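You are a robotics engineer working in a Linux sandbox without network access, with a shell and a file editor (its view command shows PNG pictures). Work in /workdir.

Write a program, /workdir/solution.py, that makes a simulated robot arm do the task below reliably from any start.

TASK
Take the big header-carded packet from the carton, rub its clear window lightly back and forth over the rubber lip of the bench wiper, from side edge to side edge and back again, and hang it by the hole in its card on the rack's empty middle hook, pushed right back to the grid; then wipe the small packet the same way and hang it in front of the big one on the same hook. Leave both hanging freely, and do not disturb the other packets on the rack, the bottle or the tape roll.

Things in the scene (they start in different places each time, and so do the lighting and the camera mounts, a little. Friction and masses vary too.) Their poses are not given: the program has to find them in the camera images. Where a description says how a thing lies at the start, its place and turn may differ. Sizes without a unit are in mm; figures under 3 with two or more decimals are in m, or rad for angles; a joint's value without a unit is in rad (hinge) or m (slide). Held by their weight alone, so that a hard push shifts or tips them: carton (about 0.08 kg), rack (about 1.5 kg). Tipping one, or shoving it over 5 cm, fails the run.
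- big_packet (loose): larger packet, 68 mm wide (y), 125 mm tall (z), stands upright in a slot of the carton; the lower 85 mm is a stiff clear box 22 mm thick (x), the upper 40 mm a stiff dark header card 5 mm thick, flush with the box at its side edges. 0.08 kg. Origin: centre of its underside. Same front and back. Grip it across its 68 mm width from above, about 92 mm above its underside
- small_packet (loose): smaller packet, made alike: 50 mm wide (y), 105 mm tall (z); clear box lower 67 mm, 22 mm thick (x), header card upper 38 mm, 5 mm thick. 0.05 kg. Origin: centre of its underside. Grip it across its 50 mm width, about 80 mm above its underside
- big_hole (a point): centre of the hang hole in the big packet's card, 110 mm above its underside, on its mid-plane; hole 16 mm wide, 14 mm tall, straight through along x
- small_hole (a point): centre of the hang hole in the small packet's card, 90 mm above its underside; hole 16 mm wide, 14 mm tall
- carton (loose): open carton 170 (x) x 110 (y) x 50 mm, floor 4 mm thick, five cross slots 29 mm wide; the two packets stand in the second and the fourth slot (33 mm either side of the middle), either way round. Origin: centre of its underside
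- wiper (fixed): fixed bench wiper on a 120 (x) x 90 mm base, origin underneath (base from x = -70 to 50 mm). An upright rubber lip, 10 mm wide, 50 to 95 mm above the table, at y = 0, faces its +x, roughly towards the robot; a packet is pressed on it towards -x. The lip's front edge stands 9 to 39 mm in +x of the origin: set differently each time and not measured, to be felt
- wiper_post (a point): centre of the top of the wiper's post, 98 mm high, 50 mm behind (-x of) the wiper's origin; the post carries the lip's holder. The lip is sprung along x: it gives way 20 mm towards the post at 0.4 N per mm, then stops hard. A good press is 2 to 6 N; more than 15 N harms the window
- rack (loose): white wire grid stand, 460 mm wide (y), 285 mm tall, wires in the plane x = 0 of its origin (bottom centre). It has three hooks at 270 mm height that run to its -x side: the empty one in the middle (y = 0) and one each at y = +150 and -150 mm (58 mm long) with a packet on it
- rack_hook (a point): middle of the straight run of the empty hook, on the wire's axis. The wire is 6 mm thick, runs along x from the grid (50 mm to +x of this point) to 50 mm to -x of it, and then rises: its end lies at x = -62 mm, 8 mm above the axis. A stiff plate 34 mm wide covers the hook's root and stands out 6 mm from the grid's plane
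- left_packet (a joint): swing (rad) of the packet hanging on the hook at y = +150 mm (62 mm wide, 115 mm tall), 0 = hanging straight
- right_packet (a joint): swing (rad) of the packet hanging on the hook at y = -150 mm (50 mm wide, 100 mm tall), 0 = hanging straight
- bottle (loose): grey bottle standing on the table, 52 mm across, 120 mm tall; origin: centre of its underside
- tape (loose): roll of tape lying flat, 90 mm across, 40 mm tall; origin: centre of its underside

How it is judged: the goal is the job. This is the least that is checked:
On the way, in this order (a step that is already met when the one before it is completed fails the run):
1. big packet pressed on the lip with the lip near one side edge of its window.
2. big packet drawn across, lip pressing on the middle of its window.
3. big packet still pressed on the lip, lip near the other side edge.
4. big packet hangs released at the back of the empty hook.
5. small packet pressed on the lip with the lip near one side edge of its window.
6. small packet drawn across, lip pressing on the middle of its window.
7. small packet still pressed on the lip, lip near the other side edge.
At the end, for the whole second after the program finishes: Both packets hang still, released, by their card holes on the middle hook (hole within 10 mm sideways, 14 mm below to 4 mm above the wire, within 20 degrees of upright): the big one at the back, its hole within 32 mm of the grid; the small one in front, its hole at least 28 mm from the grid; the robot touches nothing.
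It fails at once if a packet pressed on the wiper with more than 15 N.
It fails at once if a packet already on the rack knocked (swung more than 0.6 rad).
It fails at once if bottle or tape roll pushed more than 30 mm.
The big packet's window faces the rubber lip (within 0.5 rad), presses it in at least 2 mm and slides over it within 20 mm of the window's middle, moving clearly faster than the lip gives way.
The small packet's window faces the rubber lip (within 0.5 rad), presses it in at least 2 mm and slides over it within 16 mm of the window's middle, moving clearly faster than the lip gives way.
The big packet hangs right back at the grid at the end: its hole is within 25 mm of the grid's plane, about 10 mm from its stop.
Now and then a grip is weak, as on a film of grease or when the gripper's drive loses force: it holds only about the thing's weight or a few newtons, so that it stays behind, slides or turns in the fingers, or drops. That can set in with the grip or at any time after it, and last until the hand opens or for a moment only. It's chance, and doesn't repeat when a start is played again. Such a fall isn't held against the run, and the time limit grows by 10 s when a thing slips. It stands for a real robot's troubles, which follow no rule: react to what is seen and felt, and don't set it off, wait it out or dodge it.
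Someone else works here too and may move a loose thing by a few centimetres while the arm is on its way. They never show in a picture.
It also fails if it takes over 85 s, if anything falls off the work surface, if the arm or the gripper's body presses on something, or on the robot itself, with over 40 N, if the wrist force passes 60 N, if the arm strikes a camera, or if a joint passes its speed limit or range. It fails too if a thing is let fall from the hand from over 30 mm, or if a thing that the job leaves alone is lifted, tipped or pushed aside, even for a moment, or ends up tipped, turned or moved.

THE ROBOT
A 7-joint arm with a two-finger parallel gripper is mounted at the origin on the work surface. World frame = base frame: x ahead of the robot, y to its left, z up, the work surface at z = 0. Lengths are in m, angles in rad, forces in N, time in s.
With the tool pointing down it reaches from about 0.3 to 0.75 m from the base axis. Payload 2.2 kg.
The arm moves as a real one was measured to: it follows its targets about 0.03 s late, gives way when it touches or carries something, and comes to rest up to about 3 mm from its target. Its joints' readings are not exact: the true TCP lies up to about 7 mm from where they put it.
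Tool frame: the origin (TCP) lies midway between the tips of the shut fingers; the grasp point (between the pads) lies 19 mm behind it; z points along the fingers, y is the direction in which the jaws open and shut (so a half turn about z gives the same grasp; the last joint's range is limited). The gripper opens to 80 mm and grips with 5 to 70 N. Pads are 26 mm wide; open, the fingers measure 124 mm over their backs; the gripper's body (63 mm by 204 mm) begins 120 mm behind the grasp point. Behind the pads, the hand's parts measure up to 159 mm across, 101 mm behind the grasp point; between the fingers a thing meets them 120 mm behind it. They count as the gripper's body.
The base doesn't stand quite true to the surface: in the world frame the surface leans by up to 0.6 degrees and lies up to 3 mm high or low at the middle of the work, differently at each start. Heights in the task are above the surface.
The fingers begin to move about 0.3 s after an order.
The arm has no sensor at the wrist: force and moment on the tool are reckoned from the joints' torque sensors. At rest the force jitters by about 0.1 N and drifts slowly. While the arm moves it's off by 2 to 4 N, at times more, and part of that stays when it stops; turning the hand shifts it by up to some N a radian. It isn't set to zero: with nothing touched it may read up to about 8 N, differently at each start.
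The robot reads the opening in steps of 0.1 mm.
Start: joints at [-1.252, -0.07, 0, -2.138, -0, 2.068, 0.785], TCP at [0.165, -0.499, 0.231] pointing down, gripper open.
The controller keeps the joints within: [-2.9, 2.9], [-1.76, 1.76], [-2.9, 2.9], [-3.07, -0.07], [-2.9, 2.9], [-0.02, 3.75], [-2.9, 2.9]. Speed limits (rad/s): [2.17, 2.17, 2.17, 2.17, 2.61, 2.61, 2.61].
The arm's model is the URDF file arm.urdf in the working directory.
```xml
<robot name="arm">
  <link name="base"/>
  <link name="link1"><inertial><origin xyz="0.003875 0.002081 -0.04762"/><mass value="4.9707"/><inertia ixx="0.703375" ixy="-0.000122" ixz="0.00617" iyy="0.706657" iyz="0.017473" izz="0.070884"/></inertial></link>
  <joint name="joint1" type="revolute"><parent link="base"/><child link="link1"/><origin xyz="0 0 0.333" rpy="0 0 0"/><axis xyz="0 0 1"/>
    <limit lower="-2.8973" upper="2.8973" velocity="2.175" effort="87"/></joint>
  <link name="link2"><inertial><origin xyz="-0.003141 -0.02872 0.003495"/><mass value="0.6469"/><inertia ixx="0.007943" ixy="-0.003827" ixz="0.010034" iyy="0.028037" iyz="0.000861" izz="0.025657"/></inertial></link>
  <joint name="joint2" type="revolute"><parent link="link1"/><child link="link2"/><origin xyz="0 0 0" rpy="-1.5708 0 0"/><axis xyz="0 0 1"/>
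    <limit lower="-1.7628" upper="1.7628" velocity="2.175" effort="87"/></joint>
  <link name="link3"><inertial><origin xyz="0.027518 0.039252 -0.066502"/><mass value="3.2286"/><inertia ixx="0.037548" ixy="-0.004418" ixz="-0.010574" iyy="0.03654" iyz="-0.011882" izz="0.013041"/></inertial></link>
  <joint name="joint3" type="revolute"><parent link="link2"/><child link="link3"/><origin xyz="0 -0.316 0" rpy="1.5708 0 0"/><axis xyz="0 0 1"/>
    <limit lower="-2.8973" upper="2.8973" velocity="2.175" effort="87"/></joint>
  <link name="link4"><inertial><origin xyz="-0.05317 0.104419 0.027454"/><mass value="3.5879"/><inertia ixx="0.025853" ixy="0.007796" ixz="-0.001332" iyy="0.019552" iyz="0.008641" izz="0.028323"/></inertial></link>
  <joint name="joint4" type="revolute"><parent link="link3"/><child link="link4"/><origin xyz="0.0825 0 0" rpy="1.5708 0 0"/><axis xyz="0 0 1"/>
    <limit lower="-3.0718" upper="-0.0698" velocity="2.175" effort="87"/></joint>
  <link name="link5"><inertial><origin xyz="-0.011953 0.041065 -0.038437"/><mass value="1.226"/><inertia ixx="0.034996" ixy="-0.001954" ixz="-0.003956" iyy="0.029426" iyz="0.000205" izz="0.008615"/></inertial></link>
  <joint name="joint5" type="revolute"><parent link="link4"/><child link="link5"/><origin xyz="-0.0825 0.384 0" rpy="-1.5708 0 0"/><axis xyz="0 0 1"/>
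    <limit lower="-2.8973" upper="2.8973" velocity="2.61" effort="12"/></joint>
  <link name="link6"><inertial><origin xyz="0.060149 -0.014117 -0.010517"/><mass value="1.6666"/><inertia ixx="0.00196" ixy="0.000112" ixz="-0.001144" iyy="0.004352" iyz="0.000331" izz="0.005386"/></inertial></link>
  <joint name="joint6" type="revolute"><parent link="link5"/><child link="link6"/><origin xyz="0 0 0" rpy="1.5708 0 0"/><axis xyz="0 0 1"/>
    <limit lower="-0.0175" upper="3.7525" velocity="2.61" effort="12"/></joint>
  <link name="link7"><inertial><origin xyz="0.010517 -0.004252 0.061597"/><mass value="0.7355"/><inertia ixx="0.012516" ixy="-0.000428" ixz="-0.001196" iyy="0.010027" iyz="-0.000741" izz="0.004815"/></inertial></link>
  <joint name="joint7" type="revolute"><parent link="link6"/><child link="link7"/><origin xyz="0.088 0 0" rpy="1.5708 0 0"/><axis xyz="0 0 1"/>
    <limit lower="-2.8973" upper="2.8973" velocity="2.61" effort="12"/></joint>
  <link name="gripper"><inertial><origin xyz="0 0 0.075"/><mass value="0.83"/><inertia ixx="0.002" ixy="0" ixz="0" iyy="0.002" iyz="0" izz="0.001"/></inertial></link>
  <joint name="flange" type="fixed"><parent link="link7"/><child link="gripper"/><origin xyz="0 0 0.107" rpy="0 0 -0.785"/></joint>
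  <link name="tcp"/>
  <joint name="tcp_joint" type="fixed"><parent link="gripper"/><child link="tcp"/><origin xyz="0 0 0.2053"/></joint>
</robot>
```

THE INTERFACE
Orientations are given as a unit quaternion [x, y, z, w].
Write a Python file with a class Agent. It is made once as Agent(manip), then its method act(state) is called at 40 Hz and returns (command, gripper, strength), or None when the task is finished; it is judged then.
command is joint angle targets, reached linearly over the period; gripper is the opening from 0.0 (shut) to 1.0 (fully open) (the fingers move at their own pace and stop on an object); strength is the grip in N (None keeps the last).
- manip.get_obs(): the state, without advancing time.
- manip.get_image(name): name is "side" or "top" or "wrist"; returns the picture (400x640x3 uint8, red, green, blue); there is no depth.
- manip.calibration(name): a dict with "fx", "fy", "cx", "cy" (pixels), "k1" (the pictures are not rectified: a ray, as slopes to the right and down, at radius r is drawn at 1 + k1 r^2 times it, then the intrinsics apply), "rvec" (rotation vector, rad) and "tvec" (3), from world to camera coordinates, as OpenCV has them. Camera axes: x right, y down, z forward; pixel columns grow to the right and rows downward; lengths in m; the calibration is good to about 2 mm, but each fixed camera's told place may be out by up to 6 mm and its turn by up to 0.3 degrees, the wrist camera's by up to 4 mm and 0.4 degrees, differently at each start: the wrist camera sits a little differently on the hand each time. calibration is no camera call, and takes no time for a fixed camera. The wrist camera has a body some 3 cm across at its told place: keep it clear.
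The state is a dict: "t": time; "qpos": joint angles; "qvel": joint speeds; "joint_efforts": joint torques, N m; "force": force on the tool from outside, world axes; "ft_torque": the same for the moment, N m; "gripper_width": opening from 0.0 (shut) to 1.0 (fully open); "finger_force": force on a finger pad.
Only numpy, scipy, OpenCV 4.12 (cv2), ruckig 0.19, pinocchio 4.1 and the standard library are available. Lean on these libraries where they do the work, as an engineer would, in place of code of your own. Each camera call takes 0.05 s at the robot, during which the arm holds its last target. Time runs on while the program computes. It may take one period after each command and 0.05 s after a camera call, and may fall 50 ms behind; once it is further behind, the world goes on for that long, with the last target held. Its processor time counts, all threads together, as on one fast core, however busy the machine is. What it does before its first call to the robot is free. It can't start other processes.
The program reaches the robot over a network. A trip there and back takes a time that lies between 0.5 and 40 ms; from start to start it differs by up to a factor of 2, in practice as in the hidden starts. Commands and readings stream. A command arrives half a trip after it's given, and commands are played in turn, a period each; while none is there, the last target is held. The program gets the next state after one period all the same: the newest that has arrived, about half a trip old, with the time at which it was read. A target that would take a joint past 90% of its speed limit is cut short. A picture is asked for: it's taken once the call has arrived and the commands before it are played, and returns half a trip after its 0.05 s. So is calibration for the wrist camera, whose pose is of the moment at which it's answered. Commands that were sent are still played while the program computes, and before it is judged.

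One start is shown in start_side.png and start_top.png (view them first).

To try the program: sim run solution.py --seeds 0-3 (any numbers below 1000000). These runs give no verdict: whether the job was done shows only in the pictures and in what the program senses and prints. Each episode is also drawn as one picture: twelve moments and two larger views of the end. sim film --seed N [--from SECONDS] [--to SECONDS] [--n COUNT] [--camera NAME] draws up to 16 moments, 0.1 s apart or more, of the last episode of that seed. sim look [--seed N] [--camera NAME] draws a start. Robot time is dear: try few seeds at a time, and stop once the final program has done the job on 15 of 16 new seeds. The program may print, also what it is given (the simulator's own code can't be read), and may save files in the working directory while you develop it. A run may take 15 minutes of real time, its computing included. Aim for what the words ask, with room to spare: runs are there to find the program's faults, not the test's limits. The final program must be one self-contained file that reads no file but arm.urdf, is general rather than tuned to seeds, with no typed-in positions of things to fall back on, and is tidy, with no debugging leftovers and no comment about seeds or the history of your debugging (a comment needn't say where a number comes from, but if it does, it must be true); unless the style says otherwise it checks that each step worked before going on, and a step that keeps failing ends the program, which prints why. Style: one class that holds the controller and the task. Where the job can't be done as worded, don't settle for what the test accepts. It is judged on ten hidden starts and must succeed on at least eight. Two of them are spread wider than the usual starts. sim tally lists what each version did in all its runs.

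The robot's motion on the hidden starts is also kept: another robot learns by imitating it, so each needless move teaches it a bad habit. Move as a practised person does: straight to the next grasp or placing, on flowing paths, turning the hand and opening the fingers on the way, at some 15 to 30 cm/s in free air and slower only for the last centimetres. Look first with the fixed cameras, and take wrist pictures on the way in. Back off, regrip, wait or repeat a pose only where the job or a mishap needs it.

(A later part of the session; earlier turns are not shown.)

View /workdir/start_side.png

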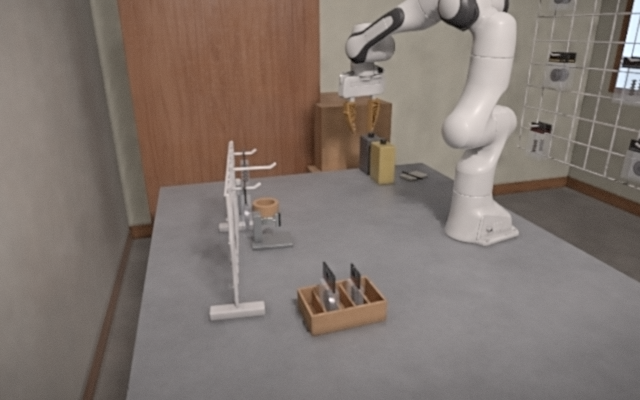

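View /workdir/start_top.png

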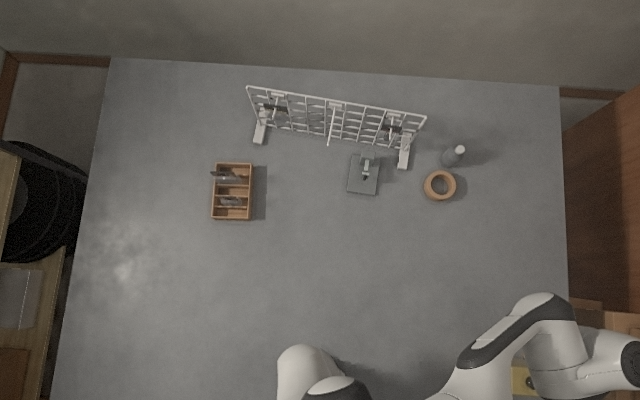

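```bash
cd /workdir && sed -n 1,520p solution.py
```

```bash
cd /workdir && sed -n 520,1030p solution.py
```

```text
"""Wipe two header-carded packets on the bench wiper and hang them on the rack's middle hook.

The top camera gives the rough layout. On the way in to each thing the wrist camera fits an edge
model of it, so that the arm's and the camera's errors largely cancel. Poses are 4x4 matrices in
metres; models and offsets are written in mm. A packet's frame lies in its hang hole, z up its card.
"""
from collections import deque
from types import SimpleNamespace

import cv2
import numpy as np
import pinocchio as pin
from scipy.optimize import lsq_linear
from scipy.spatial.transform import Rotation

MM = 1e-3
PERIOD = 0.025
STROKE = 80  # the gripper's full opening, mm
STRENGTH, TO_WIPE, TO_CARRY = 60, 36, 10  # finger force: as ordered, and the least to go on with, N
FRICTION = np.array([1.3, 1.6, 0, 1.1, 3.0, 1.5, 3.5]) * 1e-3  # fed forward against each joint's friction, rad
PRESS, LIP_RATE = 4.0, 0.4  # N, N per mm
HOOK_SEEN_HIGH = 2.2  # mm by which the hook is seen higher than it is felt, on average

BIG = SimpleNamespace(name="big", width=68, height=125, box=85, hole=110, grip=94, hang=16.5, hang_range=(8, 22))
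SMALL = SimpleNamespace(name="small", width=50, height=105, box=67, hole=90, grip=82, hang=55, hang_range=(36, 90))


# ---------------------------------------------------------------- geometry

def frame(xyz=(0, 0, 0), yaw=0.0, pitch=0.0, roll=0.0):
    T = np.eye(4)
    T[:3, :3] = Rotation.from_euler("ZYX", [yaw, pitch, roll]).as_matrix()
    T[:3, 3] = xyz
    return T


def at(T, x=0, y=0, z=0, pitch=0.0):
    """The pose (x, y, z) mm along T's own axes, pitched forward."""
    return T @ frame(np.array([x, y, z]) * MM, pitch=pitch)


def raised(T, z):
    """The pose z mm straight above T."""
    return frame((0, 0, z * MM)) @ T


def apply(T, points):
    return np.asarray(points) @ T[:3, :3].T + T[:3, 3]


def offset(origin, T):
    """Where T lies in origin's axes, mm."""
    return apply(np.linalg.inv(origin), T[:3, 3]) / MM


def heading(T):
    return np.arctan2(T[1, 0], T[0, 0])


def bearing(T):
    return np.arctan2(T[1, 3], T[0, 3])


def level(T, z=None):
    return frame((*T[:2, 3], T[2, 3] if z is None else z), heading(T))


def coordinates(T):
    """Position and Euler angles, with the yaw in the turn that the last joint's range covers."""
    yaw, pitch, roll = Rotation.from_matrix(T[:3, :3]).as_euler("ZYX")
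    lowest = bearing(T) - 0.75 * np.pi
    return np.r_[T[:3, 3], lowest + (yaw - lowest) % (2 * np.pi), pitch, roll]


def sweep(reach, step):
    return np.arange(-reach, reach + step / 2, step)


# ---------------------------------------------------------------- edge models
# A stroke is an edge (radius 0) or a wire. Its shade is +1 if brighter inside, -1 if darker, 0 if either.

def wire(a, b, radius, shade=0):
    return [[*a, *b, radius, shade]]


def rectangle(x0, x1, y0, y1, z, shade=0):
    corners = [(x0, y0, z), (x1, y0, z), (x1, y1, z), (x0, y1, z)]
    return [[*corners[i], *corners[(i + 1) % 4], 0, shade] for i in range(4)]


def model(strokes, pitch):
    """Cut strokes into pieces about pitch mm long. A stroke listed twice counts double."""
    rows = []
    for s in np.array(strokes, float):
        count = max(1, round(np.linalg.norm(s[3:6] - s[:3]) / pitch))
        step = (s[3:6] - s[:3]) / count
        rows += [[*(s[:3] + (i + 0.5) * step), *(step / 2), *s[6:]] for i in range(count)]
    rows = np.array(rows)
    return SimpleNamespace(at=rows[:, :3] * MM, half=rows[:, 3:6] * MM, radius=rows[:, 6] * MM, shade=rows[:, 7])


RACK = model(
    [s for y in np.linspace(-230, 230, 10)[1:-1] for s in wire((0, y, 30), (0, y, 285), 2.2)]
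    + [s for z in np.linspace(20, 285, 6) for s in wire((4, -230, z), (4, 230, z), 2.2, 1)]
    + [s for y in (-230, 230) for s in wire((0, y, 30), (0, y, 285), 4) + rectangle(-60, 60, y - 15, y + 15, 16, 1)]
    + 3 * (wire((-8, 0, 270), (-100, 0, 270), 3) + wire((-100, 0, 270), (-112, 0, 278), 3)
           + wire((-114.7, 1.5, 279), (-114.7, -1.5, 279), 0)), 20)
RACK_FEET = model([s for y in (-230, 230) for s in rectangle(-60, -10, y - 15, y + 15, 16, 1)[::2]
                   + 3 * wire((-60, y + 12, 16), (-60, y - 12, 16), 0, 1)], 14)
RACK_TOP = model(wire((-112, 0, 278), (0, 0, 278), 0) + wire((0, -230, 285), (0, 230, 285), 0)
                 + [s for y in (-150, 150) for s in wire((-70, y, 278), (0, y, 278), 0)], 5)
CARTON_RIM = model(rectangle(-85, 85, -55, 55, 50, 1), 20)
CARTON = model(rectangle(-85, 85, -55, 55, 50) + rectangle(-81, 81, -51, 51, 50, -1)
               + [s for x in (-49.8, -16.6, 16.6, 49.8) for s in wire((x, -50, 50), (x, 50, 50), 2, 1)], 12)
WIPER_BASE = model(rectangle(-70, 50, -45, 45, 10), 10)
# These two have their origin under the lip's front edge.
LIP_ROUGH = model(wire((-12, -10, 97), (-12, 10, 97), 3, 1) + wire((-4, -3, 85), (-4, 3, 85), 4, -1)
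                  + wire((-50, 0, 83), (-20, 0, 83), 6, 1), 5)
LIP = model(2 * (rectangle(-16, -9, -10.6, 10.6, 96.5, 1) + wire((-48, 0, 83.5), (-24, 0, 83.5), 5.3, 1))
            + rectangle(-70, 10, -44.3, 44.3, 10)[::2], 7)
OPEN_FINGERS = model([s for g in (1, -1) for s in
                      wire((12.4, g * 39.5, -2.4), (-12.4, g * 39.5, -2.4), 0, g)
                      + wire((-12.4, g * 39.5, -2.4), (-12.6, g * 39.5, -50), 0, g)
                      + wire((12.4, g * 43.3, -2.4), (12.6, g * 57.4, -30), 0, -g)], 5)


# ---------------------------------------------------------------- pictures

def make_view(image, calibration, pose=None):
    """A picture with its lens and its camera's pose. Edges are sought only above its row 'bottom'."""
    if pose is None:
        to_camera = np.eye(4)
        to_camera[:3, :3] = Rotation.from_rotvec(calibration["rvec"]).as_matrix()
        to_camera[:3, 3] = calibration["tvec"]
        pose = np.linalg.inv(to_camera)
    rgb = cv2.GaussianBlur(image.astype(np.float32), (0, 0), 0.7)
    return SimpleNamespace(rgb=rgb, grey=cv2.cvtColor(rgb, cv2.COLOR_RGB2GRAY), pose=pose, bottom=len(image),
                           focal=np.array([calibration["fx"], calibration["fy"]]),
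                           centre=np.array([calibration["cx"], calibration["cy"]]), k1=calibration["k1"])


def altered(view, **changes):
    return SimpleNamespace(**{**vars(view), **changes})


def ahead(view):
    """The part of a wrist picture that the fingers and a held packet leave free."""
    return altered(view, bottom=230)


def tinted(view, full):
    """The view with brightness replaced by how much more orange than the table a pixel is, up to full."""
    red, blue = view.rgb[..., 0], view.rgb[..., 2]
    tint = (red - blue) / (red + blue + 20)
    tint = np.clip((tint - np.median(tint[::8, ::8])) / full, 0, 1) * 100
    return altered(view, grey=tint, rgb=cv2.merge([tint] * 3))


def hued(view):
    """The view in two channels: log brightness, and how much more orange than the table a pixel is."""
    red, blue = view.rgb[..., 0], view.rgb[..., 2]
    tint = (red - np.median(red[::8, ::8] / (blue[::8, ::8] + 1)) * blue) / (red + blue + 20)
    both = cv2.merge([60 * np.log(view.grey + 20), 300 * np.clip(tint, -0.02, 0.15)])
    return altered(view, grey=both, rgb=both)


def inked(view):
    """The view with only dark, colourless things such as the cards left dark."""
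    red, blue = view.rgb[..., 0], view.rgb[..., 2]
    colour = red - np.median(red[::8, ::8] / (blue[::8, ::8] + 1)) * blue
    ink = np.minimum(red + 2 * np.maximum(colour, 0), 1.1 * np.median(red[::8, ::8]))
    return altered(view, grey=ink, rgb=cv2.merge([ink] * 3))


def project(view, points):
    local = (points - view.pose[:3, 3]) @ view.pose[:3, :3]
    slopes = local[..., :2] / np.maximum(local[..., 2:], 0.01)
    r2 = np.minimum(slopes[..., :1] ** 2 + slopes[..., 1:] ** 2, 2.0)
    return slopes * (1 + view.k1 * r2) * view.focal + view.centre


def sample(image, pixels):
    flat = pixels.reshape(len(pixels), -1, 2).astype(np.float32)
    values = cv2.remap(image, flat, None, cv2.INTER_LINEAR, borderMode=cv2.BORDER_REPLICATE)
    return values.reshape(pixels.shape[:-1] + image.shape[2:])


def overhead(view, centre, size, step):
    """The view resampled on a level grid about a point, and the grid's points."""
    x, y = (c + sweep(s / 2, step) for c, s in zip(centre, size))
    grid = np.stack(np.broadcast_arrays(x[:, None], y[None], centre[2]), -1)
    return sample(view.grey, project(view, grid)), grid


def match(image, grid, patches, reach, yaws, prepare=lambda pattern: pattern):
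    """The level pose at which a pattern of patches (x0, x1, y0, y1, value) best matches an overhead image."""
    step = grid[1, 0, 0] - grid[0, 0, 0]
    middle = np.round(np.array(reach) * MM / step).astype(int)
    matches = []
    for yaw in yaws:
        pattern, turn = np.zeros(2 * middle + 1, np.float32), frame(yaw=yaw)
        for *sides, value in patches:
            corners = apply(turn, np.array(rectangle(*sides, 0))[:, :3])[:, :2] * MM / step + middle
            cv2.fillConvexPoly(pattern, np.round(corners[:, ::-1] * 16).astype(np.int32), value, shift=4)
        pattern = prepare(pattern)
        _, score, _, (j, i) = cv2.minMaxLoc(cv2.matchTemplate(image, pattern / np.linalg.norm(pattern), cv2.TM_CCORR))
        matches.append((frame(grid[i + middle[0], j + middle[1]], yaw), score))
    return best(matches)


def best(results):
    return max(results, key=lambda result: result[1])


def level_poses(T, xs, ys, turns=(0.0,), zs=(0.0,)):
    """Candidate poses (x, y, z, yaw) at offsets along T's axes."""
    grid = np.stack(np.meshgrid(xs, ys, zs, turns), -1).reshape(-1, 4)
    return np.c_[apply(T, grid[:, :3] * MM), grid[:, 3] + heading(T)]


def brightness(view, poses, points):
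    """The view's brightness at a thing's points, for each of its candidate poses."""
    c, s = np.cos(poses[:, 3:]), np.sin(poses[:, 3:])
    x, y, z = np.transpose(points)
    world = np.stack([c * x - s * y, s * x + c * y, z + 0 * c], -1) + poses[:, None, :3]
    return sample(view.grey, project(view, world))


def search(view, shape, poses, reach):
    """The candidate pose at which the model's edges have most contrast over reach mm, and that contrast."""
    middle = poses.mean(0)
    across = np.cross(shape.half, offset(frame(middle[:3], middle[3]), view.pose) * MM - shape.at)
    across *= ((shape.radius + reach * MM) / np.linalg.norm(across, axis=1))[:, None]
    is_wire = shape.radius[:, None] > 0
    inside, outside, other = (brightness(view, poses, shape.at + across * k)
                              for k in (np.where(is_wire, 0, -1), 1, np.where(is_wire, -1, 1)))
    signed = np.minimum(shape.shade * (inside - outside), shape.shade * (inside - other))
    score = np.tanh(np.where(shape.shade == 0, np.abs(inside - outside), signed) / 20).mean(1)
    k = np.argmax(score)
    return frame(poses[k, :3], poses[k, 3]), score[k]


def imaged(view, shape, T):
    """A model's pieces in pixels: centre, half-length, outward normal, half-width, and which are in view."""
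    points, half = apply(T, shape.at), shape.half @ T[:3, :3].T
    pixel = project(view, points)
    along = project(view, points + half) - pixel
    length = np.linalg.norm(along, axis=1) + 1e-9
    normal = along[:, ::-1] * [-1, 1] / length[:, None]
    side = np.cross(points - view.pose[:3, 3], half)
    side *= (shape.radius / (np.linalg.norm(side, axis=1) + 1e-12))[:, None]
    width = np.abs(((project(view, points + side) - pixel) * normal).sum(1))
    seen = ((pixel > 4) & (pixel < [view.grey.shape[1] - 5, view.bottom - 5])).all(1)
    return pixel, along, normal, width, seen & (length > 0.3)


def find_edges(view, shape, T, span):
    """For the pieces in view: their index, the best edge within span pixels, their normal and a weight."""
    *pieces, seen = imaged(view, shape, T)
    if seen.sum() < 4:
        return None
    pixel, along, normal, width, shade = (a[seen] for a in (*pieces, shape.shade[:, None]))
    steps = sweep(span + 1.5, 1.0)
    lanes = pixel[:, None] + along[:, None] * np.linspace(-0.75, 0.75, 4)[:, None]
    flanks = []
    for side in (1, -1):
        across = (steps + side * width[:, None])[..., None] * normal[:, None]
        slope = np.diff(sample(view.rgb, lanes[:, :, None] + across[:, None]).mean(1), axis=1)
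        flanks.append(np.where(shade == 0, np.sqrt((slope ** 2).mean(2)), np.maximum(-side * shade * slope.mean(2), 0)))
    response = np.where(width[:, None] > 0, np.sqrt(flanks[0] * flanks[1]), flanks[0])
    shifts = sweep(span, 1.0)
    k = np.argmax(response[:, 1:-1] * np.exp(-0.5 * (shifts / span) ** 2), axis=1)
    a, b, c = (response[np.arange(len(k)), k + i] for i in range(3))
    peak = (b >= a) & (b >= c)
    shift = shifts[k] + np.where(peak, 0.5 * (c - a) / np.maximum(2 * b - a - c, 1e-6), 0)
    return np.flatnonzero(seen), pixel + shift[:, None] * normal, normal, peak * np.clip((b - 1.5) / 5, 0, 1)


def nudge(T, twist):
    return T @ pin.SE3(pin.exp3(twist[3:]), twist[:3]).homogeneous


def fit(view, shape, prior, spread, spans):
    """Refine a pose on the picture's edges, searching each of spans (pixels) in turn. spread is the prior's
    uncertainty along and about its own axes (mm, mrad). Returns the pose and the share of edges found."""
    twist, stiffness = np.zeros(6), (np.array(spread) * MM) ** -2.0
    for span in spans:
        edges = find_edges(view, shape, nudge(prior, twist), span)
        if edges is None:
            return prior, 0.0
        index, found, normal, weight = edges
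        error, *nudged = (((project(view, apply(nudge(prior, twist + d), shape.at[index])) - found) * normal).sum(1)
                          for d in np.vstack([np.zeros(6), np.eye(6) * 1e-5]))
        J = (np.transpose(nudged) - error[:, None]) * 1e5
        step = np.zeros(6)
        for scale in span * np.array([1, 0.6, 0.4, 0.25, 0.25]):
            w = weight / (1 + ((error + J @ step) / scale) ** 2) ** 2
            step = -np.linalg.solve(J.T @ (J * w[:, None]) + np.diag(stiffness), J.T @ (w * error) + stiffness * twist)
        twist = twist + step
    return nudge(prior, twist), np.mean((np.abs(error + J @ step) < 1) & (weight > 0.2))


# ---------------------------------------------------------------- finding things from the top camera

def find_rack(view):
    grey, grid = overhead(view, (0.65, 0, 0.277), (0.75, 1.3), 0.004)
    ridges = np.minimum(cv2.morphologyEx(grey, cv2.MORPH_TOPHAT, np.ones((5, 5))), 40)
    top = [(18, 32, -230, 230, -0.5), (5, 7, -230, 230, 1), (-112, 0, -1, 1, 3),
           (-5, -3, 135, 165, 1), (-5, -3, -165, -135, 1)]
    T = match(ridges, grid, top, (200, 260), sweep(0.7, 0.035))[0]
    return fit(view, RACK, level(T, 0), (5, 5, 1, 2, 2, 30), (4, 2, 2))


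def find_carton(view):
    step = 0.003
    orange, grid = overhead(tinted(view, 0.2), (0.52, 0, 0.04), (0.7, 1.3), step)
    mask = cv2.morphologyEx((orange > 45).astype(np.uint8), cv2.MORPH_CLOSE, np.ones((5, 5)))
    boxes = [(np.eye(4), -1.0)]
    for contour in cv2.findContours(mask, cv2.RETR_EXTERNAL, cv2.CHAIN_APPROX_SIMPLE)[0]:
        corners = cv2.boxPoints(cv2.minAreaRect(contour))[:, ::-1] * step + grid[0, 0, :2]
        short, long = sorted(np.diff(corners[:3], axis=0), key=np.linalg.norm)
        x, y = long * np.sign(long @ corners.mean(0))
        misfit = abs(np.linalg.norm(short) - 0.115) + abs(np.linalg.norm(long) - 0.173)
        boxes.append((frame((*corners.mean(0), 0), np.arctan2(y, x)), -misfit))
    return fit(view, CARTON, best(boxes)[0], (5, 5, 1, 2, 2, 30), (3, 2, 2))


def find_lip(view, rack, carton):
    """The wiper's frame, moved to the lip's front edge: a black spot before a bright arm, over the base."""
    area = (0.52, 0, 0.085), (0.6, 1.1), 0.003
    grey, grid = overhead(view, *area)
    dark = cv2.morphologyEx(grey, cv2.MORPH_BLACKHAT, np.ones((9, 9))) / (grey + 10)
    dark *= (overhead(tinted(view, 0.2), *area)[0] < 40) & (apply(np.linalg.inv(rack), grid)[..., 0] < -0.08)
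    dark *= (np.abs(apply(np.linalg.inv(carton), grid)[..., :2]) > (0.1, 0.08)).any(-1)
    spots = np.argwhere(dark == cv2.dilate(dark, np.ones((9, 9))))
    heads = [search(view, LIP_ROUGH, level_poses(frame((*grid[i, j, :2], 0), np.pi), (-2, 1, 4, 7), (-3, 0, 3),
                                                 sweep(0.8, 0.1)), 4)
             for i, j in spots[np.argsort(-dark[tuple(spots.T)])[:12]]]
    wipers = []
    for head, score in sorted(heads, key=lambda head: -head[1])[:4]:
        poses = level_poses(at(head, -24), sweep(18, 3), sweep(9, 3), sweep(0.2, 0.05))
        base, base_score = search(view, WIPER_BASE, poses, 3)
        base = fit(view, WIPER_BASE, base, (5, 5, 1, 2, 2, 50), (2, 2))[0]
        wipers.append((frame(head[:3, 3], heading(base)), (score + base_score) / 2))
    return best(wipers)


# ---------------------------------------------------------------- placing things with the wrist camera

def spot_carton(view, guess):
    """The carton near guess, or further off if someone has moved it."""
    orange = tinted(view, 0.15)
    for reach, turn in ((20, 0), (76, 0.4)):
        poses = level_poses(guess, sweep(reach, 4), sweep(reach, 4), sweep(turn, 0.05))
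        T, score = search(orange, CARTON_RIM, poses, 4)
        if score > 0.85:
            break
    T = fit(orange, CARTON_RIM, T, (4, 4, 4, 2, 2, 40), (8, 4, 2))[0]
    return fit(view, CARTON, level(T), (2, 2, 4, 5, 5, 10), (2, 2, 2))


def spot_lip(view, guess):
    T = search(view, LIP_ROUGH, level_poses(guess, sweep(26, 2), sweep(24, 2)), 3)[0]
    T, score = search(view, LIP, level_poses(T, sweep(6, 1), sweep(4, 1), sweep(0.14, 0.02)), 1.2)
    return fit(view, LIP, T, (2, 2, 2, 3, 3, 20), (3, 2))[0], score


def spot_rack(view, guess):
    """The rack near guess, or further off if someone has moved it."""
    spread, fits = (4, 4, 4, 12, 12, 20), []
    for reach, turn in ((20, 0.02), (68, 0.12)):
        T = search(view, RACK_FEET, level_poses(guess, sweep(reach, 4), sweep(reach, 4), sweep(turn, 0.02)), 4)[0]
        T = fit(view, RACK_FEET, T, (4, 4, 1, 1, 1, 20), (8, 6))[0]
        fits += [fit(view, RACK, T @ frame((0, 0, z), roll=roll), spread, (8, 5, 3))
                 for z in (-0.004, 0.003) for roll in (-0.012, 0, 0.012)]
        T, share = fit(view, RACK, best(fits)[0], spread, (5, 3, 2, 2))
        if share > 0.5:
            break
    return T, share


def strip_shades(view, poses, half_width, z, ends):
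    """For each candidate pose of a card's top: the shades along it, and the steps from it to its two sides and
    over its two ends. ends is the stretch of its 5 mm thickness over which its ends can be seen."""
    def shade(xs, ys):
        return brightness(view, poses, np.array([(x, y, z) for x in xs for y in ys]) * MM)

    along = np.linspace(3 - half_width, half_width - 3, 7)
    strip = shade((-1.5, 1.5), along)
    beside = [shade((x,), along).mean(1) - strip.mean(1) for x in (-3.6, 3.6)]
    beyond = [shade(ends, (g * (half_width + 1.2), g * (half_width + 2.5))).mean(1)
              - shade(ends, (g * (half_width - 1.2),)).mean(1) for g in (-1, 1)]
    return strip, np.array(beside), np.array(beyond)


def fit_strip(view, poses, scores, half_width, z, ends, shade, spread):
    k = np.argmax(scores)
    shape = model(rectangle(-2.5, 2.5, -half_width, half_width, z, shade)[1::2]
                  + 6 * rectangle(*ends, -half_width, half_width, z, shade)[::2], 6)
    return fit(view, shape, frame(poses[k, :3], poses[k, 3]), spread, (3, 2) if shade else (2, 2))[0], scores[k]


def spot_strip(ink, poses, half_width, z, ends, spread):
    """The pose at which a card's top shows best as an evenly dark strip of just the given width, and how well."""
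    strip, beside, beyond = strip_shades(ink, poses, half_width, z, ends)
    contrast = beyond.min(0) + 0.5 * beside.max(0) + 0.25 * beside.min(0) - 2 * strip.std(1)
    return fit_strip(ink, poses, contrast / strip.mean(1).clip(50), half_width, z, ends, -1, spread)


def spot_upright(view, packet, poses, height_spread=0.2):
    spread = 1, 2, height_spread, 2, 2, 20
    return spot_strip(inked(view), poses, packet.width / 2, packet.height - packet.hole, (-1, 1), spread)


def spot_in_slot(hues, packet, carton, slot, turn=0.0):
    """A packet in the carton, where a glinting card may be brighter than the shadows round it:
    the tops of its card and of its box show as colourless against the cardboard."""
    y, top, shoulder = packet.width / 2, packet.height - packet.hole, packet.box - packet.hole
    poses = level_poses(at(carton, 33 * slot, 0, 4 + packet.hole), sweep(7, 1), sweep(53 - y, 1), sweep(turn, 0.04))
    strip, *steps = strip_shades(hues, poses, y, top, (-1, 1))
    beside, beyond = (np.hypot(np.maximum(s[..., 0], -0.6 * s[..., 0]), s[..., 1].clip(0)) for s in steps)
    outlines = (model(rectangle(-11 - m, 11 + m, -y - m, y + m, shoulder), 8).at for m in (-1.5, 2))
    inside, outside = (brightness(hues, poses, points)[..., 1].mean(1) for points in outlines)
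    contrast = (beyond.min(0) + 0.25 * beyond.max(0) + 0.5 * beside.max(0) + 0.25 * beside.min(0)
                - strip.std(1).sum(1) - strip[..., 1].mean(1).clip(0) + 0.5 * outside - 0.75 * inside)
    return fit_strip(hues, poses, contrast / 50, y, top, (-1, 1), 0, (1, 2, 0.2, 2, 2, 20))


def spot_on_hook(view, packet, rack, near, far):
    """A packet hanging between near and far mm from the grid: its dark card cuts across the white wire."""
    ink, y, top = inked(view), packet.width / 2, packet.height - packet.hole
    poses = level_poses(at(rack, z=266 - HOOK_SEEN_HIGH), -np.arange(near, far, 0.8), sweep(7, 1), sweep(0.12, 0.04))
    strip, beside, beyond = strip_shades(ink, poses, y, top, (-1, 1))
    middle = brightness(ink, poses, np.array([(0, across, top) for across in sweep(10, 2)]) * MM)
    contrast = beyond.mean(0) + 0.5 * beside.max(0) + 0.25 * beside.min(0) - strip.std(1) - 2 * middle.std(1)
    return fit_strip(ink, poses, contrast / strip.mean(1).clip(50), y, top, (-1, 1), -1, (1, 2, 0.2, 2, 2, 20))


def spot_held(view, packet, expected, hold, gap):
    """How far (mm) the top of a gripped card lies from where it is expected, and how well it shows.
    Between the pads, which it sinks into, it ends at their gap; ahead of them it shows its full width."""
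    ink = altered(inked(view), pose=np.linalg.inv(expected) @ view.pose)
    z = packet.height - packet.hole
    poses = level_poses(np.eye(4), sweep(14, 0.7), (0,), zs=np.arange(-36, 10, 1.0))
    sunk = apply(hold, poses[:, :3] + np.array([-2.5, 0, z]) * MM)[:, 0] < 10.6 * MM
    cases = (sunk, (gap - 0.3) / 2, (-2.1, -0.9)), (~sunk, (packet.width - 0.7) / 2, (0.9, 2.1))
    T, score = best(spot_strip(ink, poses[where], half_width, z, ends, (2, 1, 3, 1, 1, 20))
                    for where, half_width, ends in cases if where.any())
    return T[:3, 3] / MM, score


def spot_fallen(view, packet, near, carton, lip, rack):
    """A packet at rest on the table near a point: upright, on its side or on its face. Returns its hole's level
    frame (x towards the card's top if it lies), a score, its size along that frame's y and the hole's height."""
    def detail(image):
        return image - cv2.GaussianBlur(image, (0, 0), 2)

    y, top, shoulder, foot = packet.width / 2, packet.height - packet.hole, packet.box - packet.hole, -packet.hole
    rests = [(packet.height, packet.hole, packet.width, [(-2, 2, -y, y, -1)]),
             (packet.width, y, 22, [(foot, shoulder, -10, 10, 0.5), (shoulder, top, -2, 2, -1)]),
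             (16, 11, packet.width, [(foot, shoulder, -y, y, 0.7), (shoulder, top, -y, y, -0.4),
                                     (shoulder + 10, top, -y, y, -1)])]
    free = cv2.morphologyEx((tinted(view, 0.15).grey < 50).astype(np.float32), cv2.MORPH_CLOSE, np.ones((13, 13)))
    for T, outline in ((carton, rectangle(-85, 85, -55, 55, 0) + rectangle(-85, 85, -55, 55, 50)),
                       (lip, rectangle(-110, 42, -47, 47, 0) + rectangle(-105, 0, -22, 22, 100)),
                       (rack, rectangle(-65, 65, -250, 250, 0) + rectangle(-5, 65, -250, 250, 200))):
        cv2.fillConvexPoly(free, cv2.convexHull(project(view, apply(T, model(outline, 20).at)).astype(np.int32)), 0)
    free = cv2.erode(free, np.ones((9, 9)), borderValue=0)
    found = []
    for top_height, height, across, patches in rests:
        area = near + (0, 0, top_height * MM), (0.56, 0.62), 0.002
        grey, grid = overhead(view, *area)
        edges = np.tanh(detail(np.log(grey + 20)) / 0.05) * overhead(altered(view, grey=free), *area)[0]
        T, score = match(edges, grid, patches, (120, 120), np.arange(0, 2 * np.pi, 0.07), detail)
        T = level(T, near[2] + height * MM)
        if height == packet.hole:
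            T = T @ frame(yaw=np.pi * (np.cos(heading(T) - bearing(T) - 0.3) < 0))
            T, sharpness = spot_upright(view, packet, level_poses(T, sweep(4, 1), sweep(12, 1), sweep(0.09, 0.03)), 2)
            score *= (sharpness > 0.15) * (1 + min(sharpness, 1) / 2)
        found.append((T, score, across, height))
    return best(found)


def grasp(packet, lean):
    """An upright packet's frame in the tool's when the hand leans back by lean. The pads are set back so
    that their tips stand out little more than the packet's box."""
    back = 19 * np.sin(lean) + 13 * np.cos(lean) - 13.5
    tool = at(at(np.eye(4), -back, 0, packet.grip - packet.hole, -lean), z=-19) @ frame(roll=np.pi)
    return np.linalg.inv(tool)


class Agent:
    """The task is a generator that yields one joint target per period. Its steps return whether they worked.

    All moves steer the frame self.hold, fixed in the tool: the packet as it is, or is about to be, gripped.
    A step leaves its way out in self.way_out, so that the next step's move flows on from it.
    """

    def __init__(self, manip):
        self.manip = manip
        self.arm = pin.buildModelFromUrdf("arm.urdf")
        self.data = self.arm.createData()
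        self.tcp = self.arm.getFrameId("tcp")
        # controller
        self.state = self.q = self.sent = self.hold = None
        self.forces, self.grips = deque(maxlen=30), deque(maxlen=3)
        self.lag, self.trim, self.drag = 2.5, np.zeros(7), np.zeros(7)
        self.opening, self.way_out = 1.0, []
        # scene
        self.top = self.lens = self.mount = self.rack = self.carton = self.lip = self.small_slot = None
        self.aim = np.zeros(2)  # how far beside and above its seen place the hook has been felt, mm
        # the packet in hand
        self.packet = self.last_seen = self.last_held = self.first_hold = self.span = None
        self.carrying = self.fresh_grip = self.wiped = False
        self.doubtful = False  # whether it may sit higher or lower in the fingers than planned
        self.script = self.job()

    def act(self, state):
        self.state = state
        self.forces.append(state["force"])
```

```text
        self.forces.append(state["force"])
        self.grips.append(state["finger_force"])
        if self.carrying:
            self.doubtful |= state["finger_force"] < TO_WIPE
            if state["finger_force"] > 1:
                self.last_held = state["qpos"]
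        try:
            return next(self.script), self.opening, STRENGTH
        except StopIteration:
            return None
        except RuntimeError as reason:
            print(f"Stopped: {reason}.")
            return None

    # ------------------------------------------------------------ controller

    def forward(self, q):
        pin.framesForwardKinematics(self.arm, self.data, q)
        return self.data.oMf[self.tcp].homogeneous.copy()

    def inverse(self, T, q):
        """Joint angles near q for a tool pose. Joint 3 stays put, which keeps the elbow up.
        At a joint's limit, as when the elbow is folded close to the base, the tool's tilt gives way."""
        q, free, weight = q.copy(), [0, 1, 3, 4, 5, 6], np.repeat([1, 0.04], 3)
        low, high = self.arm.lowerPositionLimit + 0.04, self.arm.upperPositionLimit - 0.04
        for _ in range(3):
            now = self.forward(q)
            error = weight * np.r_[T[:3, 3] - now[:3, 3], pin.log3(T[:3, :3] @ now[:3, :3].T)]
            J = pin.computeFrameJacobian(self.arm, self.data, q, self.tcp, pin.LOCAL_WORLD_ALIGNED)[:, free]
            damped = np.vstack([weight[:, None] * J, 2e-3 * np.eye(6)])
            q[free] += lsq_linear(damped, np.r_[error, np.zeros(6)], ((low - q)[free], (high - q)[free]), "bvls").x
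        if np.linalg.norm(error) > 0.015:
            raise RuntimeError("the arm cannot reach where it has to go")
        return q

    def command(self, q):
        """The target that brings the joints to q: friction is fed forward, and what error remains after
        the lag (in periods, learnt on the way) is integrated out while the arm is slow."""
        k = int(self.lag)
        step = self.sent[k] - self.sent[k + 1]
        error = self.sent[k] - (self.lag - k) * step - self.state["qpos"]
        self.lag = np.clip(self.lag + 0.05 * error @ step / (step @ step + 2e-4), 0.5, 5.0)
        self.trim = np.clip(self.trim + 0.07 * error / (1 + step @ step / 0.015 ** 2), -0.01, 0.01)
        self.drag += 0.5 * (FRICTION * np.tanh((q - self.q) / 4e-4) - self.drag)
        self.sent.appendleft(q)
        self.q = q
        return q + self.trim + self.drag

    def here(self):
        return self.forward(self.q) @ self.hold

    def width(self):
        return self.state["gripper_width"] * STROKE

    def dropped(self):
        return self.carrying and self.width() < 0.55 * self.span

    def limp(self, needed):
        return self.carrying and max(self.grips) < needed

    def force(self, periods):
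        return np.mean(list(self.forces)[-periods:], axis=0)

    def touch(self, limit):
        """A guard that trips when the force on the tool has changed by limit from what it is now."""
        free = self.force(30)
        return lambda: np.linalg.norm(self.force(5) - free) > limit

    def move(self, legs, blend=0.6, guard=lambda: False, shut=False):
        """Follow legs of (pose, speed), rounded off over blend seconds. If the guard trips or the packet
        drops, brake and return False. With shut, the fingers close on arrival."""
        points = np.array([coordinates(T) for T in [self.here()] + [T for T, _ in legs]])
        steps = np.diff(points, axis=0)
        spans = np.maximum(np.linalg.norm(steps[:, :3], axis=1) / [speed for _, speed in legs],
                           np.linalg.norm(steps[:, 3:] * (1, 1.6, 1), axis=1))
        times = np.r_[0, np.cumsum(spans + 1e-6)]
        window = np.hanning(round(blend / PERIOD) + 2)[1:-1]
        clock = np.arange(1 - len(window), times[-1] / PERIOD + len(window)) * PERIOD
        path = np.transpose([np.convolve(np.interp(clock, times, p), window / window.sum(), "valid") for p in points.T])
        steps, unhold = np.diff(path, axis=0, append=path[-1:]), np.linalg.inv(self.hold)
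        k, end, pace, clear, collision = 0.0, len(path) - 1, 1.0, True, self.touch(20)
        while k < end and pace > 0:
            if collision():
                raise RuntimeError("the arm has run into something")
            clear = clear and not self.dropped() and not guard()
            if clear and shut and (end - k) * PERIOD < 0.3:
                self.opening = 0.0
            k = min(k + pace, end)
            p = path[int(k)] + k % 1 * steps[int(k)]
            turn = self.inverse(frame(p[:3], *p[3:]) @ unhold, self.q) - self.q
            load = np.max(np.abs(turn) / (PERIOD * self.arm.velocityLimit))
            if clear:  # ease off wherever a joint passes half its speed limit
                pace = min(1.0, pace * np.clip(0.5 / (load + 1e-9), 0.8, 1.06))
            else:  # brake at 1.5 m/s^2
                pace -= 1.5 * PERIOD ** 2 / (np.linalg.norm(steps[int(k)] * np.repeat([1, 0.3], 3)) + 1e-6)
            yield self.command(self.q + turn / max(1, load / 0.7))
        return clear

    def leave_by(self, legs):
        self.way_out = [(T @ np.linalg.inv(self.hold), speed) for T, speed in legs]

    def leave_upwards(self, z):
        self.leave_by([(raised(self.here(), max(0, z - self.here()[2, 3] / MM)), 0.2)])

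    def take_way_out(self):
        legs, self.way_out = self.way_out, []
        return [(T @ self.hold, speed) for T, speed in legs]

    def in_front(self, point):
        """How far a point lies in front of the space that is kept clear round the rack's hooks."""
        x, y, _ = apply(np.linalg.inv(self.rack), point)
        return np.interp(abs(y), (0.1, 0.16, 0.24, 0.38), (-0.175, -0.14, -0.14, 0.05)) - x

    def travel(self, goal, *then, guard=lambda: False):
        """Take the way out, then cross to goal round the arm's own base and in front of the rack's hooks."""
        legs = self.take_way_out()
        start = coordinates(legs[-1][0] if legs else self.here())
        for p in np.linspace(start, coordinates(goal), 13)[1:-1]:
            p[:2] *= max(1, min(0.38, np.hypot(*goal[:2, 3])) / np.hypot(*p[:2]))
            p[:3] += min(0, self.in_front(p[:3])) * self.rack[:3, 0]
            legs.append((frame(p[:3], *p[3:]), 0.28))
        return (yield from self.move(legs + [(goal, 0.28), *then], 0.65, guard))

    def carry(self, needed, goal, *then):
        """Travel with the packet. If the fingers' force falls under needed, stop; go on only if it is back by then."""
        for _ in range(2):
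            if (yield from self.travel(goal, *then, guard=lambda: self.limp(needed))):
                return True
            self.leave_upwards(130 + self.packet.hole)
            if self.dropped() or self.limp(needed):
                break
        return False

    def touch_down(self, legs):
        """Lower the packet until it stands, and take the load off it."""
        if not (yield from self.move(legs, 0.35, self.touch(4))):
            yield from self.move([(self.forward(self.state["qpos"]) @ self.hold, 0.04)], 0.15)

    def wait(self, seconds, until=lambda: False):
        for _ in range(round(seconds / PERIOD)):
            if until():
                break
            yield self.command(self.q)

    def look(self):
        yield from self.wait(0.05)
        image = self.manip.get_image("wrist")
        self.state = self.manip.get_obs()
        self.sent.extendleft([self.q] * 3)
        return make_view(image, self.lens, self.forward(self.state["qpos"]) @ self.mount)

    def close(self, span):
        """Let the fingers finish closing; True if they have something about span mm wide between them."""
        yield from self.wait(1.3, lambda: self.state["finger_force"] > 3 or self.width() < span - 14)
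        yield from self.wait(0.05)
        self.span, self.carrying, self.last_held = span, -14 < self.width() - span < 4, self.q
        return self.carrying

    def release(self):
        self.opening, self.carrying = 1.0, False
        yield from self.wait(1.5, lambda: self.width() > self.packet.width + 9)

    # ------------------------------------------------------------ the job

    def job(self):
        self.survey()
        for self.packet in (BIG, SMALL):
            self.last_seen, self.wiped = self.carton, False
            for _ in range(5):
                if (yield from self.handle_packet()):
                    break
                yield from self.recover()
            else:
                raise RuntimeError(f"the {self.packet.name} packet could not be wiped and hung in five tries")
        yield from self.move(self.take_way_out()[:1])
        print("Both packets are wiped and hung.")

    def survey(self):
        """Find the things from the top camera, and the wrist camera's true place from its view of the fingers."""
        self.q = self.state["qpos"].copy()
        self.sent = deque([self.q] * 8, maxlen=8)
        self.top = make_view(self.manip.get_image("top"), self.manip.calibration("top"))
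        self.lens = self.manip.calibration("wrist")
        wrist = make_view(self.manip.get_image("wrist"), self.lens)
        wrist.pose = np.linalg.inv(self.forward(self.q)) @ wrist.pose
        fingers, share = fit(tinted(wrist, 0.06), OPEN_FINGERS, np.eye(4), (2,) * 6, (12, 6, 3, 2))
        self.mount = np.linalg.inv(fingers) @ wrist.pose if share > 0.4 else wrist.pose
        self.rack, rack_score = find_rack(self.top)
        self.carton, carton_score = find_carton(self.top)
        self.lip, lip_score = find_lip(self.top, self.rack, self.carton)
        for name, score in (("rack", rack_score), ("carton", carton_score), ("wiper", lip_score)):
            if score < 0.25:
                raise RuntimeError(f"the top camera does not show the {name}")

    def handle_packet(self):
        """Fetch the packet from wherever it is, and do what is left of its part of the job."""
        self.hold = grasp(self.packet, self.choose_lean())
        if self.on_hook(self.last_seen):
            T = yield from self.look_on_hook()
            if T is not None:
                return self.hangs_well(T) or ((yield from self.grip(T)) and (yield from self.thread())
                                              and (yield from self.let_hang()))
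        T = None
        if (np.abs(offset(self.carton, self.last_seen)[:2]) < (95, 70)).all():
            T = yield from self.look_in_carton()
        self.doubtful = T is None
        if T is None:
            T = yield from self.look_on_table()
        if T is None or not (yield from self.grip(T)):
            return False
        self.leave_by([(at(self.here(), z=70), 0.22), (at(self.here(), -18, 0, 130), 0.25)])
        self.wiped = self.wiped or (yield from self.wipe())
        return self.wiped and (yield from self.hang())

    def choose_lean(self):
        """The least lean that keeps the hand and its camera well clear of the hooks at the carton and the wiper,
        and the flange clear of the arm's base; failing that, the best compromise."""
        poses = ([self.wiping(side, -12) for side in (-1, 0, 1)]
                 + [at(self.carton, x, 0, z + self.packet.hole) for x in (-33, 33) for z in (4, 20)])

        def margin(lean):
            tools = [T @ np.linalg.inv(grasp(self.packet, lean)) for T in poses]
            rack = np.vstack([apply(np.linalg.inv(tool) @ self.rack, RACK_TOP.at) for tool in tools])
            body = np.linalg.norm(np.maximum(np.abs(rack - (0, 0, -0.19)) - (0.032, 0.102, 0.07), 0), axis=1).min()
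            camera = np.linalg.norm(rack - self.mount[:3, 3], axis=1).min()
            reach = min(np.hypot(*at(tool, z=-312)[:2, 3]) for tool in tools)
            return min(0, body - 0.042, 3 * (camera - 0.03), 3 * (reach - 0.305))

        return max((0.26, 0.34, 0.41, 0.47), key=margin)

    def look_in_carton(self):
        packet, untouched = self.packet, self.last_seen is self.carton
        x = -60 if packet is BIG else 33 * self.small_slot - 35
        yield from self.travel(at(level(self.carton), x, -8, 120 + packet.hole))
        view = yield from self.look()
        carton, share = spot_carton(view, self.carton)
        if share < 0.35:
            raise RuntimeError("the wrist camera does not show the carton")
        self.carton, view = carton, hued(view)
        if not untouched:
            slots = [slot for slot in range(-2, 3) if packet is SMALL or slot != self.small_slot]
            T, score = best(spot_in_slot(view, packet, carton, slot, 0.12) for slot in slots)
            return T if score > 0.08 else None
        if packet is BIG:
            self.small_slot = max((-1, 1), key=lambda slot: spot_in_slot(view, SMALL, carton, slot)[1]
                                  + spot_in_slot(view, BIG, carton, -slot)[1])
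        return spot_in_slot(view, packet, carton, self.small_slot * (1 if packet is SMALL else -1))[0]

    def grip(self, T):
        """Grip the upright packet at T from above."""
        self.last_seen = T
        legs = [(at(T, -12, 0, 75), 0.22), (at(T, z=12), 0.18), (T, 0.08)]
        if not ((yield from self.move(legs, 0.5, self.touch(8), shut=True))
                and (yield from self.close(self.packet.width))):
            return False
        miss = np.linalg.inv(self.forward(self.state["qpos"]) @ self.hold) @ T
        self.hold = self.first_hold = self.hold @ frame(miss[:3, 3] * (1, 0, 1), pitch=np.arcsin(miss[0, 2]))
        self.fresh_grip = True
        return True

    def check_hold(self, view, most_turn=0.14):
        """Follow what the packet has slid or turned in the fingers; False if that is too much to go on with."""
        expected = view.pose @ np.linalg.inv(self.mount) @ self.first_hold
        (x, _, z), score = spot_held(view, self.packet, expected, self.first_hold, self.width())
        if score < 0.1:
            return False
        slid = abs(z) > 14
        # The picture gives the height less well than a firm grip from the carton does, and badly if the card glints.
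        z *= 0.0 if score < 0.6 else 1.0 if abs(z) > 6 else 0.7 if self.doubtful else 0.0
        if self.fresh_grip:  # nothing has pushed on the packet yet, so it has not turned
            self.hold, self.first_hold = at(self.first_hold, x, 0, z), at(self.first_hold, x)
            self.fresh_grip = False
            return -5 < x < 8 and not slid
        top, lever = self.packet.height - self.packet.hole, max(35 + z, 20)
        turn = np.arctan((x - np.clip(x, -1.2, 1.2)) / lever)
        self.hold = at(at(self.first_hold, x, 0, top + z, turn), z=-top)
        return abs(turn) < most_turn and not slid

    def wiping(self, side, gap, lift=0):
        """The packet facing the lip across gap mm, with the lip at one side edge of its window (side = +-1)."""
        packet = self.packet
        return at(self.lip, 11 + gap, side * (packet.width / 2 - 4.5),
                  76 + packet.hole - packet.box / 2 + lift) @ frame(yaw=np.pi)

    def wipe(self):
        """Press the window on the lip at one side edge, draw it across to the other and back."""
        side = np.sign(offset(self.lip, self.last_seen)[1]) or 1
        self.lip = level(self.lip, self.carton[2, 3])
        if not (yield from self.carry(TO_WIPE, self.wiping(side, 60, 90), (self.wiping(side, 50, 35), 0.2))):
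            return False
        view = yield from self.look()
        self.lip, score = spot_lip(ahead(view), self.lip)
        if score < 0.25:
            raise RuntimeError("the wrist camera does not show the wiper's lip")
        if not self.check_hold(view):
            self.leave_by([(self.wiping(side, 60, 90), 0.2)])
            return False
        free = self.force(30)

        def felt(periods=8):
            return (self.force(periods) - free) @ self.lip[:3, 0]

        def correction(press, noise):
            """The lip was seen to a mm or two; go by feel where the press is off by more than the reading's noise."""
            return (abs(PRESS - press) > noise) * 0.6 * (PRESS - press) / LIP_RATE

        depth = 1 + PRESS / LIP_RATE
        good = yield from self.move([(self.wiping(side, 8), 0.15), (self.wiping(side, -depth), 0.04)], 0.5,
                                    lambda: felt(3) > 9)
        if good and correction(felt(4), 2.6):
            depth += correction(felt(4), 2.6)
            good = yield from self.move([(self.wiping(side, -depth), 0.04)], 0.25, lambda: felt(3) > 9)
        for end in (-side, side):
            stroke = [(self.wiping(end, -depth), 0.09)]
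            good = good and (yield from self.move(stroke, 0.45, lambda: not 0.8 < felt() < 9)) and felt(30) > 1.7
            depth = min(depth + correction(felt(30), 1.4), 17)
        side = offset(self.lip, self.here())[1] / (self.packet.width / 2 - 4.5)
        self.leave_by([(self.wiping(side, 25), 0.15), (self.wiping(side, 45, 90), 0.25)])
        return good

    def before_hook(self):
        return at(level(self.rack), -170, 0, 293)

    def hang(self):
        """Bring the packet before the hook, place the hook exactly, thread the packet on and let it go."""
        self.rack = level(self.rack, self.carton[2, 3] + 0.004) if self.packet is BIG else self.rack
        if not (yield from self.carry(TO_CARRY, self.before_hook())):
            return False
        self.aim, misses = np.zeros(2), 0
        for _ in range(5):
            view = yield from self.look()
            rack, share = spot_rack(ahead(view), level(self.rack))
            if not self.check_hold(view):
                self.wiped = misses > 0  # if it turned on the lip, its window did not lie flat on it
                return False
            if self.limp(TO_CARRY):
                return False
            if share < 0.45:
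                yield from self.move([(at(self.here(), -10, 0, 30), 0.15)])
                continue
            self.rack = rack
            if np.hypot(*offset(self.before_hook(), self.here())[:2]) < 22:
                if (yield from self.thread()):
                    return (yield from self.let_hang())
                misses += 1
                if self.dropped() or misses == 2:
                    return False
            if not (yield from self.move(self.take_way_out() + [(self.before_hook(), 0.15)], 0.45)):
                return False
        raise RuntimeError("the wrist camera does not show the rack's hook")

    def thread(self):
        """Run the hole down the hook's raised end, the card tipped forward to suit it, and along the wire.
        Give way wherever the wire pushes across the hole, since the rack is easily dragged."""
        fingertips = apply(np.linalg.inv(self.hold), (13 * MM, 0, 0))[0] / MM
        hang, free = self.packet.hang + np.clip(fingertips - 14.5, 0, 4), self.force(30)
        course = [(-126, 284, 0.17, 0.12), (-112, 279.5, 0.17, 0.04), (-100, 271, 0.17, 0.04), (-92, 269.5, 0.17, 0.06),
                  (-hang - 8, 269, 0, 0.1), (-hang, 267.5, 0, 0.04)]

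        def legs(points):
            y, z = self.aim - (0, HOOK_SEEN_HIGH)
            return [(at(self.rack, x, y, z + height, pitch), speed) for x, height, pitch, speed in points]

        def reached():
            return offset(self.rack, self.here())[0]

        def push():
            return (self.force(5) - free) @ self.rack[:3, :3]

        for _ in range(5):
            to_go = [point for point in course[:-1] if point[0] > reached()] + course[-1:]
            clear = yield from self.move(legs(to_go), 0.45, lambda: reached() > -122 and np.linalg.norm(push()) > 4)
            if clear or self.dropped():
                break
            along, across = push()[0], push()[1:]
            ease = 2.5 * np.sign(across) * (np.abs(across) > 1.8)
            if -along > max(3, np.linalg.norm(across)):
                # Stopped by the hook's tip: a hole that is too high slides on, so this one was probably too low.
                self.aim = self.aim + (ease[0], 4 * (reached() < -100))
                break
            self.aim = self.aim + ease
            yield from self.move([(at(self.here(), 0, *ease), 0.03)], 0.2)
        self.leave_by(legs(point for point in course[::-1] if point[0] < reached() - 1))
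        return not self.dropped() and (clear or reached() > -hang - 5)

    def let_hang(self):
        """Let go if the hook has not swept the card aside, and so is through it; then see how the packet hangs."""
        if not self.check_hold((yield from self.look()), most_turn=0.5):
            return False
        self.last_seen = self.here()
        yield from self.release()
        self.leave_hook()
        distance = -offset(self.rack, self.last_seen)[0]
        T, score = spot_on_hook((yield from self.look()), self.packet, self.rack, max(8, distance - 12), distance + 12)
        return score > 0.15 and self.hangs_well(T)

    def leave_hook(self):
        x = offset(self.rack, self.here())[0]
        self.leave_by([(at(self.rack, x - 35, 0, 325), 0.18), (at(self.rack, min(x - 40, -140), 0, 335), 0.25)])

    def on_hook(self, T):
        x, y, z = offset(self.rack, T)
        return x > -125 and abs(y) < 30 and z > 230

    def hangs_well(self, T):
        near, far = self.packet.hang_range
        return near < -offset(self.rack, T)[0] < far

    # ------------------------------------------------------------ mishaps

    def recover(self):
        """End up with an empty, open hand, and the packet's whereabouts in self.last_seen."""
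        if self.carrying and not self.dropped():
            print(f"{self.state['t']:.1f} s: setting the {self.packet.name} packet down to grip it afresh.")
            yield from self.set_down()
        if self.carrying:
            print(f"{self.state['t']:.1f} s: the {self.packet.name} packet slipped out of the fingers.")
            self.last_seen = self.forward(self.last_held) @ self.hold
        if self.opening < 1 or not self.way_out:
            yield from self.release()
            if self.on_hook(self.here()):
                self.leave_hook()
            else:
                self.leave_upwards(210)

    def free_spot(self, reach):
        """A bare place on the table, heading outwards, with reach mm to its left bare too."""
        step = 0.005
        grey, grid = overhead(self.top, (0.4, 0, 0.02), (0.6, 1.4), step)
        bare = cv2.morphologyEx(grey, cv2.MORPH_GRADIENT, np.ones((3, 3))) < 20
        room = cv2.distanceTransform(bare.astype(np.uint8), cv2.DIST_L2, 3) * step
        choices = []
        for radius in (400, 430, 460):
            for turn in sweep(0.7, 0.1):
                spot = at(frame(yaw=turn), radius)
                points = apply(spot, np.linspace((0, 0, 0), (0, reach * MM, 0), 7))
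                cells = np.clip(((points - grid[0, 0]) / step).astype(int)[:, :2], 0, np.array(room.shape) - 1)
                score = min(room[tuple(cells.T)].min(), 0.1, -offset(self.rack, spot)[0] * MM - 0.12)
                detour = np.linalg.norm((spot - self.here())[:2, 3])
                choices.append((level(spot, self.carton[2, 3]), score - 0.05 * detour))
        return best(choices)[0]

    def set_down(self):
        """Stand the held packet back where it was if it has barely left, else on a bare place on the table."""
        if np.linalg.norm(offset(self.last_seen, self.here())) < 45 and not self.on_hook(self.here()):
            yield from self.touch_down([(at(self.last_seen, z=6), 0.05)])
        else:
            standing = at(self.free_spot(0), z=self.packet.hole)
            if not (yield from self.travel(at(standing, z=125), (at(standing, z=45), 0.2))):
                return
            self.check_hold((yield from self.look()))
            yield from self.touch_down([(at(standing, z=15), 0.1), (at(standing, z=-8), 0.025)])
        self.last_seen = self.here()
        yield from self.release()

    def look_on_hook(self):
        yield from self.move(self.take_way_out()[:1] + [(at(level(self.rack), -120, 0, 340), 0.2)])
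        view = yield from self.look()
        rack, share = spot_rack(ahead(view), level(self.rack))
        self.rack = rack if share > 0.45 else self.rack
        T, score = spot_on_hook(view, self.packet, self.rack, 8 if self.packet is BIG else 30, 108)
        return T if score > 0.2 else None

    def look_on_table(self):
        """The packet standing on the table near where it was last seen; if it lies there, stand it up first."""
        table, underside = self.carton[2, 3], self.last_seen[2, 3] - self.packet.hole * MM
        place = level(self.last_seen, underside if abs(underside - table) < 0.012 else table)
        for vantage in (at(place, -50, 0, 260), at(frame(place[:3, 3], bearing(place) + 0.6), -100, 0, 330)):
            yield from self.travel(at(vantage, min(0, -140 - offset(self.rack, vantage)[0])))
            view = yield from self.look()
            T, score, across, height = spot_fallen(view, self.packet, place[:3, 3], self.carton, self.lip, self.rack)
            if score > 7.6:
                return T if height == self.packet.hole else (yield from self.stand_up(T, across, height))
        raise RuntimeError(f"the {self.packet.name} packet is nowhere to be seen")

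    def stand_up(self, lying, across, height):
        """Grip a lying packet by the top of its box, turn it upright and stand it on a bare place.
        The hand leans towards the card when it grips, so that it need not end up level."""
        packet = self.packet
        forwards = abs(coordinates(lying)[3] - bearing(lying) - 1) < np.pi / 2
        most_lean, turn, side = (0.75, 0, -1) if forwards else (0.45, np.pi, 1)
        for lean in (most_lean, 0.3):
            tips = max(13 * np.sin(lean) + 3, 2 * height - 24)
            tool = at(lying, packet.box - packet.hole - 18, 0, tips - height, lean) @ frame(yaw=turn)
            if all(self.in_front(at(tool, 0, y, 230)[:3, 3]) >= -0.02 for y in (-100, 0, 100)):
                break
        else:
            raise RuntimeError(f"the {packet.name} packet lies too close to the rack to be picked up")
        self.hold, self.last_seen = frame(roll=np.pi), lying
        yield from self.travel(raised(tool, 160), (raised(tool, 80), 0.2))
        legs = [(raised(tool, 15), 0.15), (tool, 0.05)]
        if not ((yield from self.move(legs, 0.4, self.touch(8), shut=True)) and (yield from self.close(across))):
            return
        in_hand = np.linalg.inv(self.here()) @ at(lying, pitch=np.pi / 2) @ frame(yaw=turn)
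        standing = at(self.free_spot(250 * side), z=packet.hole) @ frame(yaw=np.pi / 2)
        goal = standing @ np.linalg.inv(in_hand)
        self.leave_by([(raised(tool, 180), 0.22)])
        if not (yield from self.travel(raised(goal, 130), (raised(goal, 25), 0.2))):
            return
        yield from self.touch_down([(raised(goal, -10), 0.03)])
        self.last_seen = level(self.here() @ in_hand) @ frame(yaw=-np.pi / 2 * (across < packet.width))
        yield from self.release()
        clear = at(self.here(), z=30)
        self.leave_by([(raised(clear, 10), 0.15), (raised(clear, 110), 0.2)])
```

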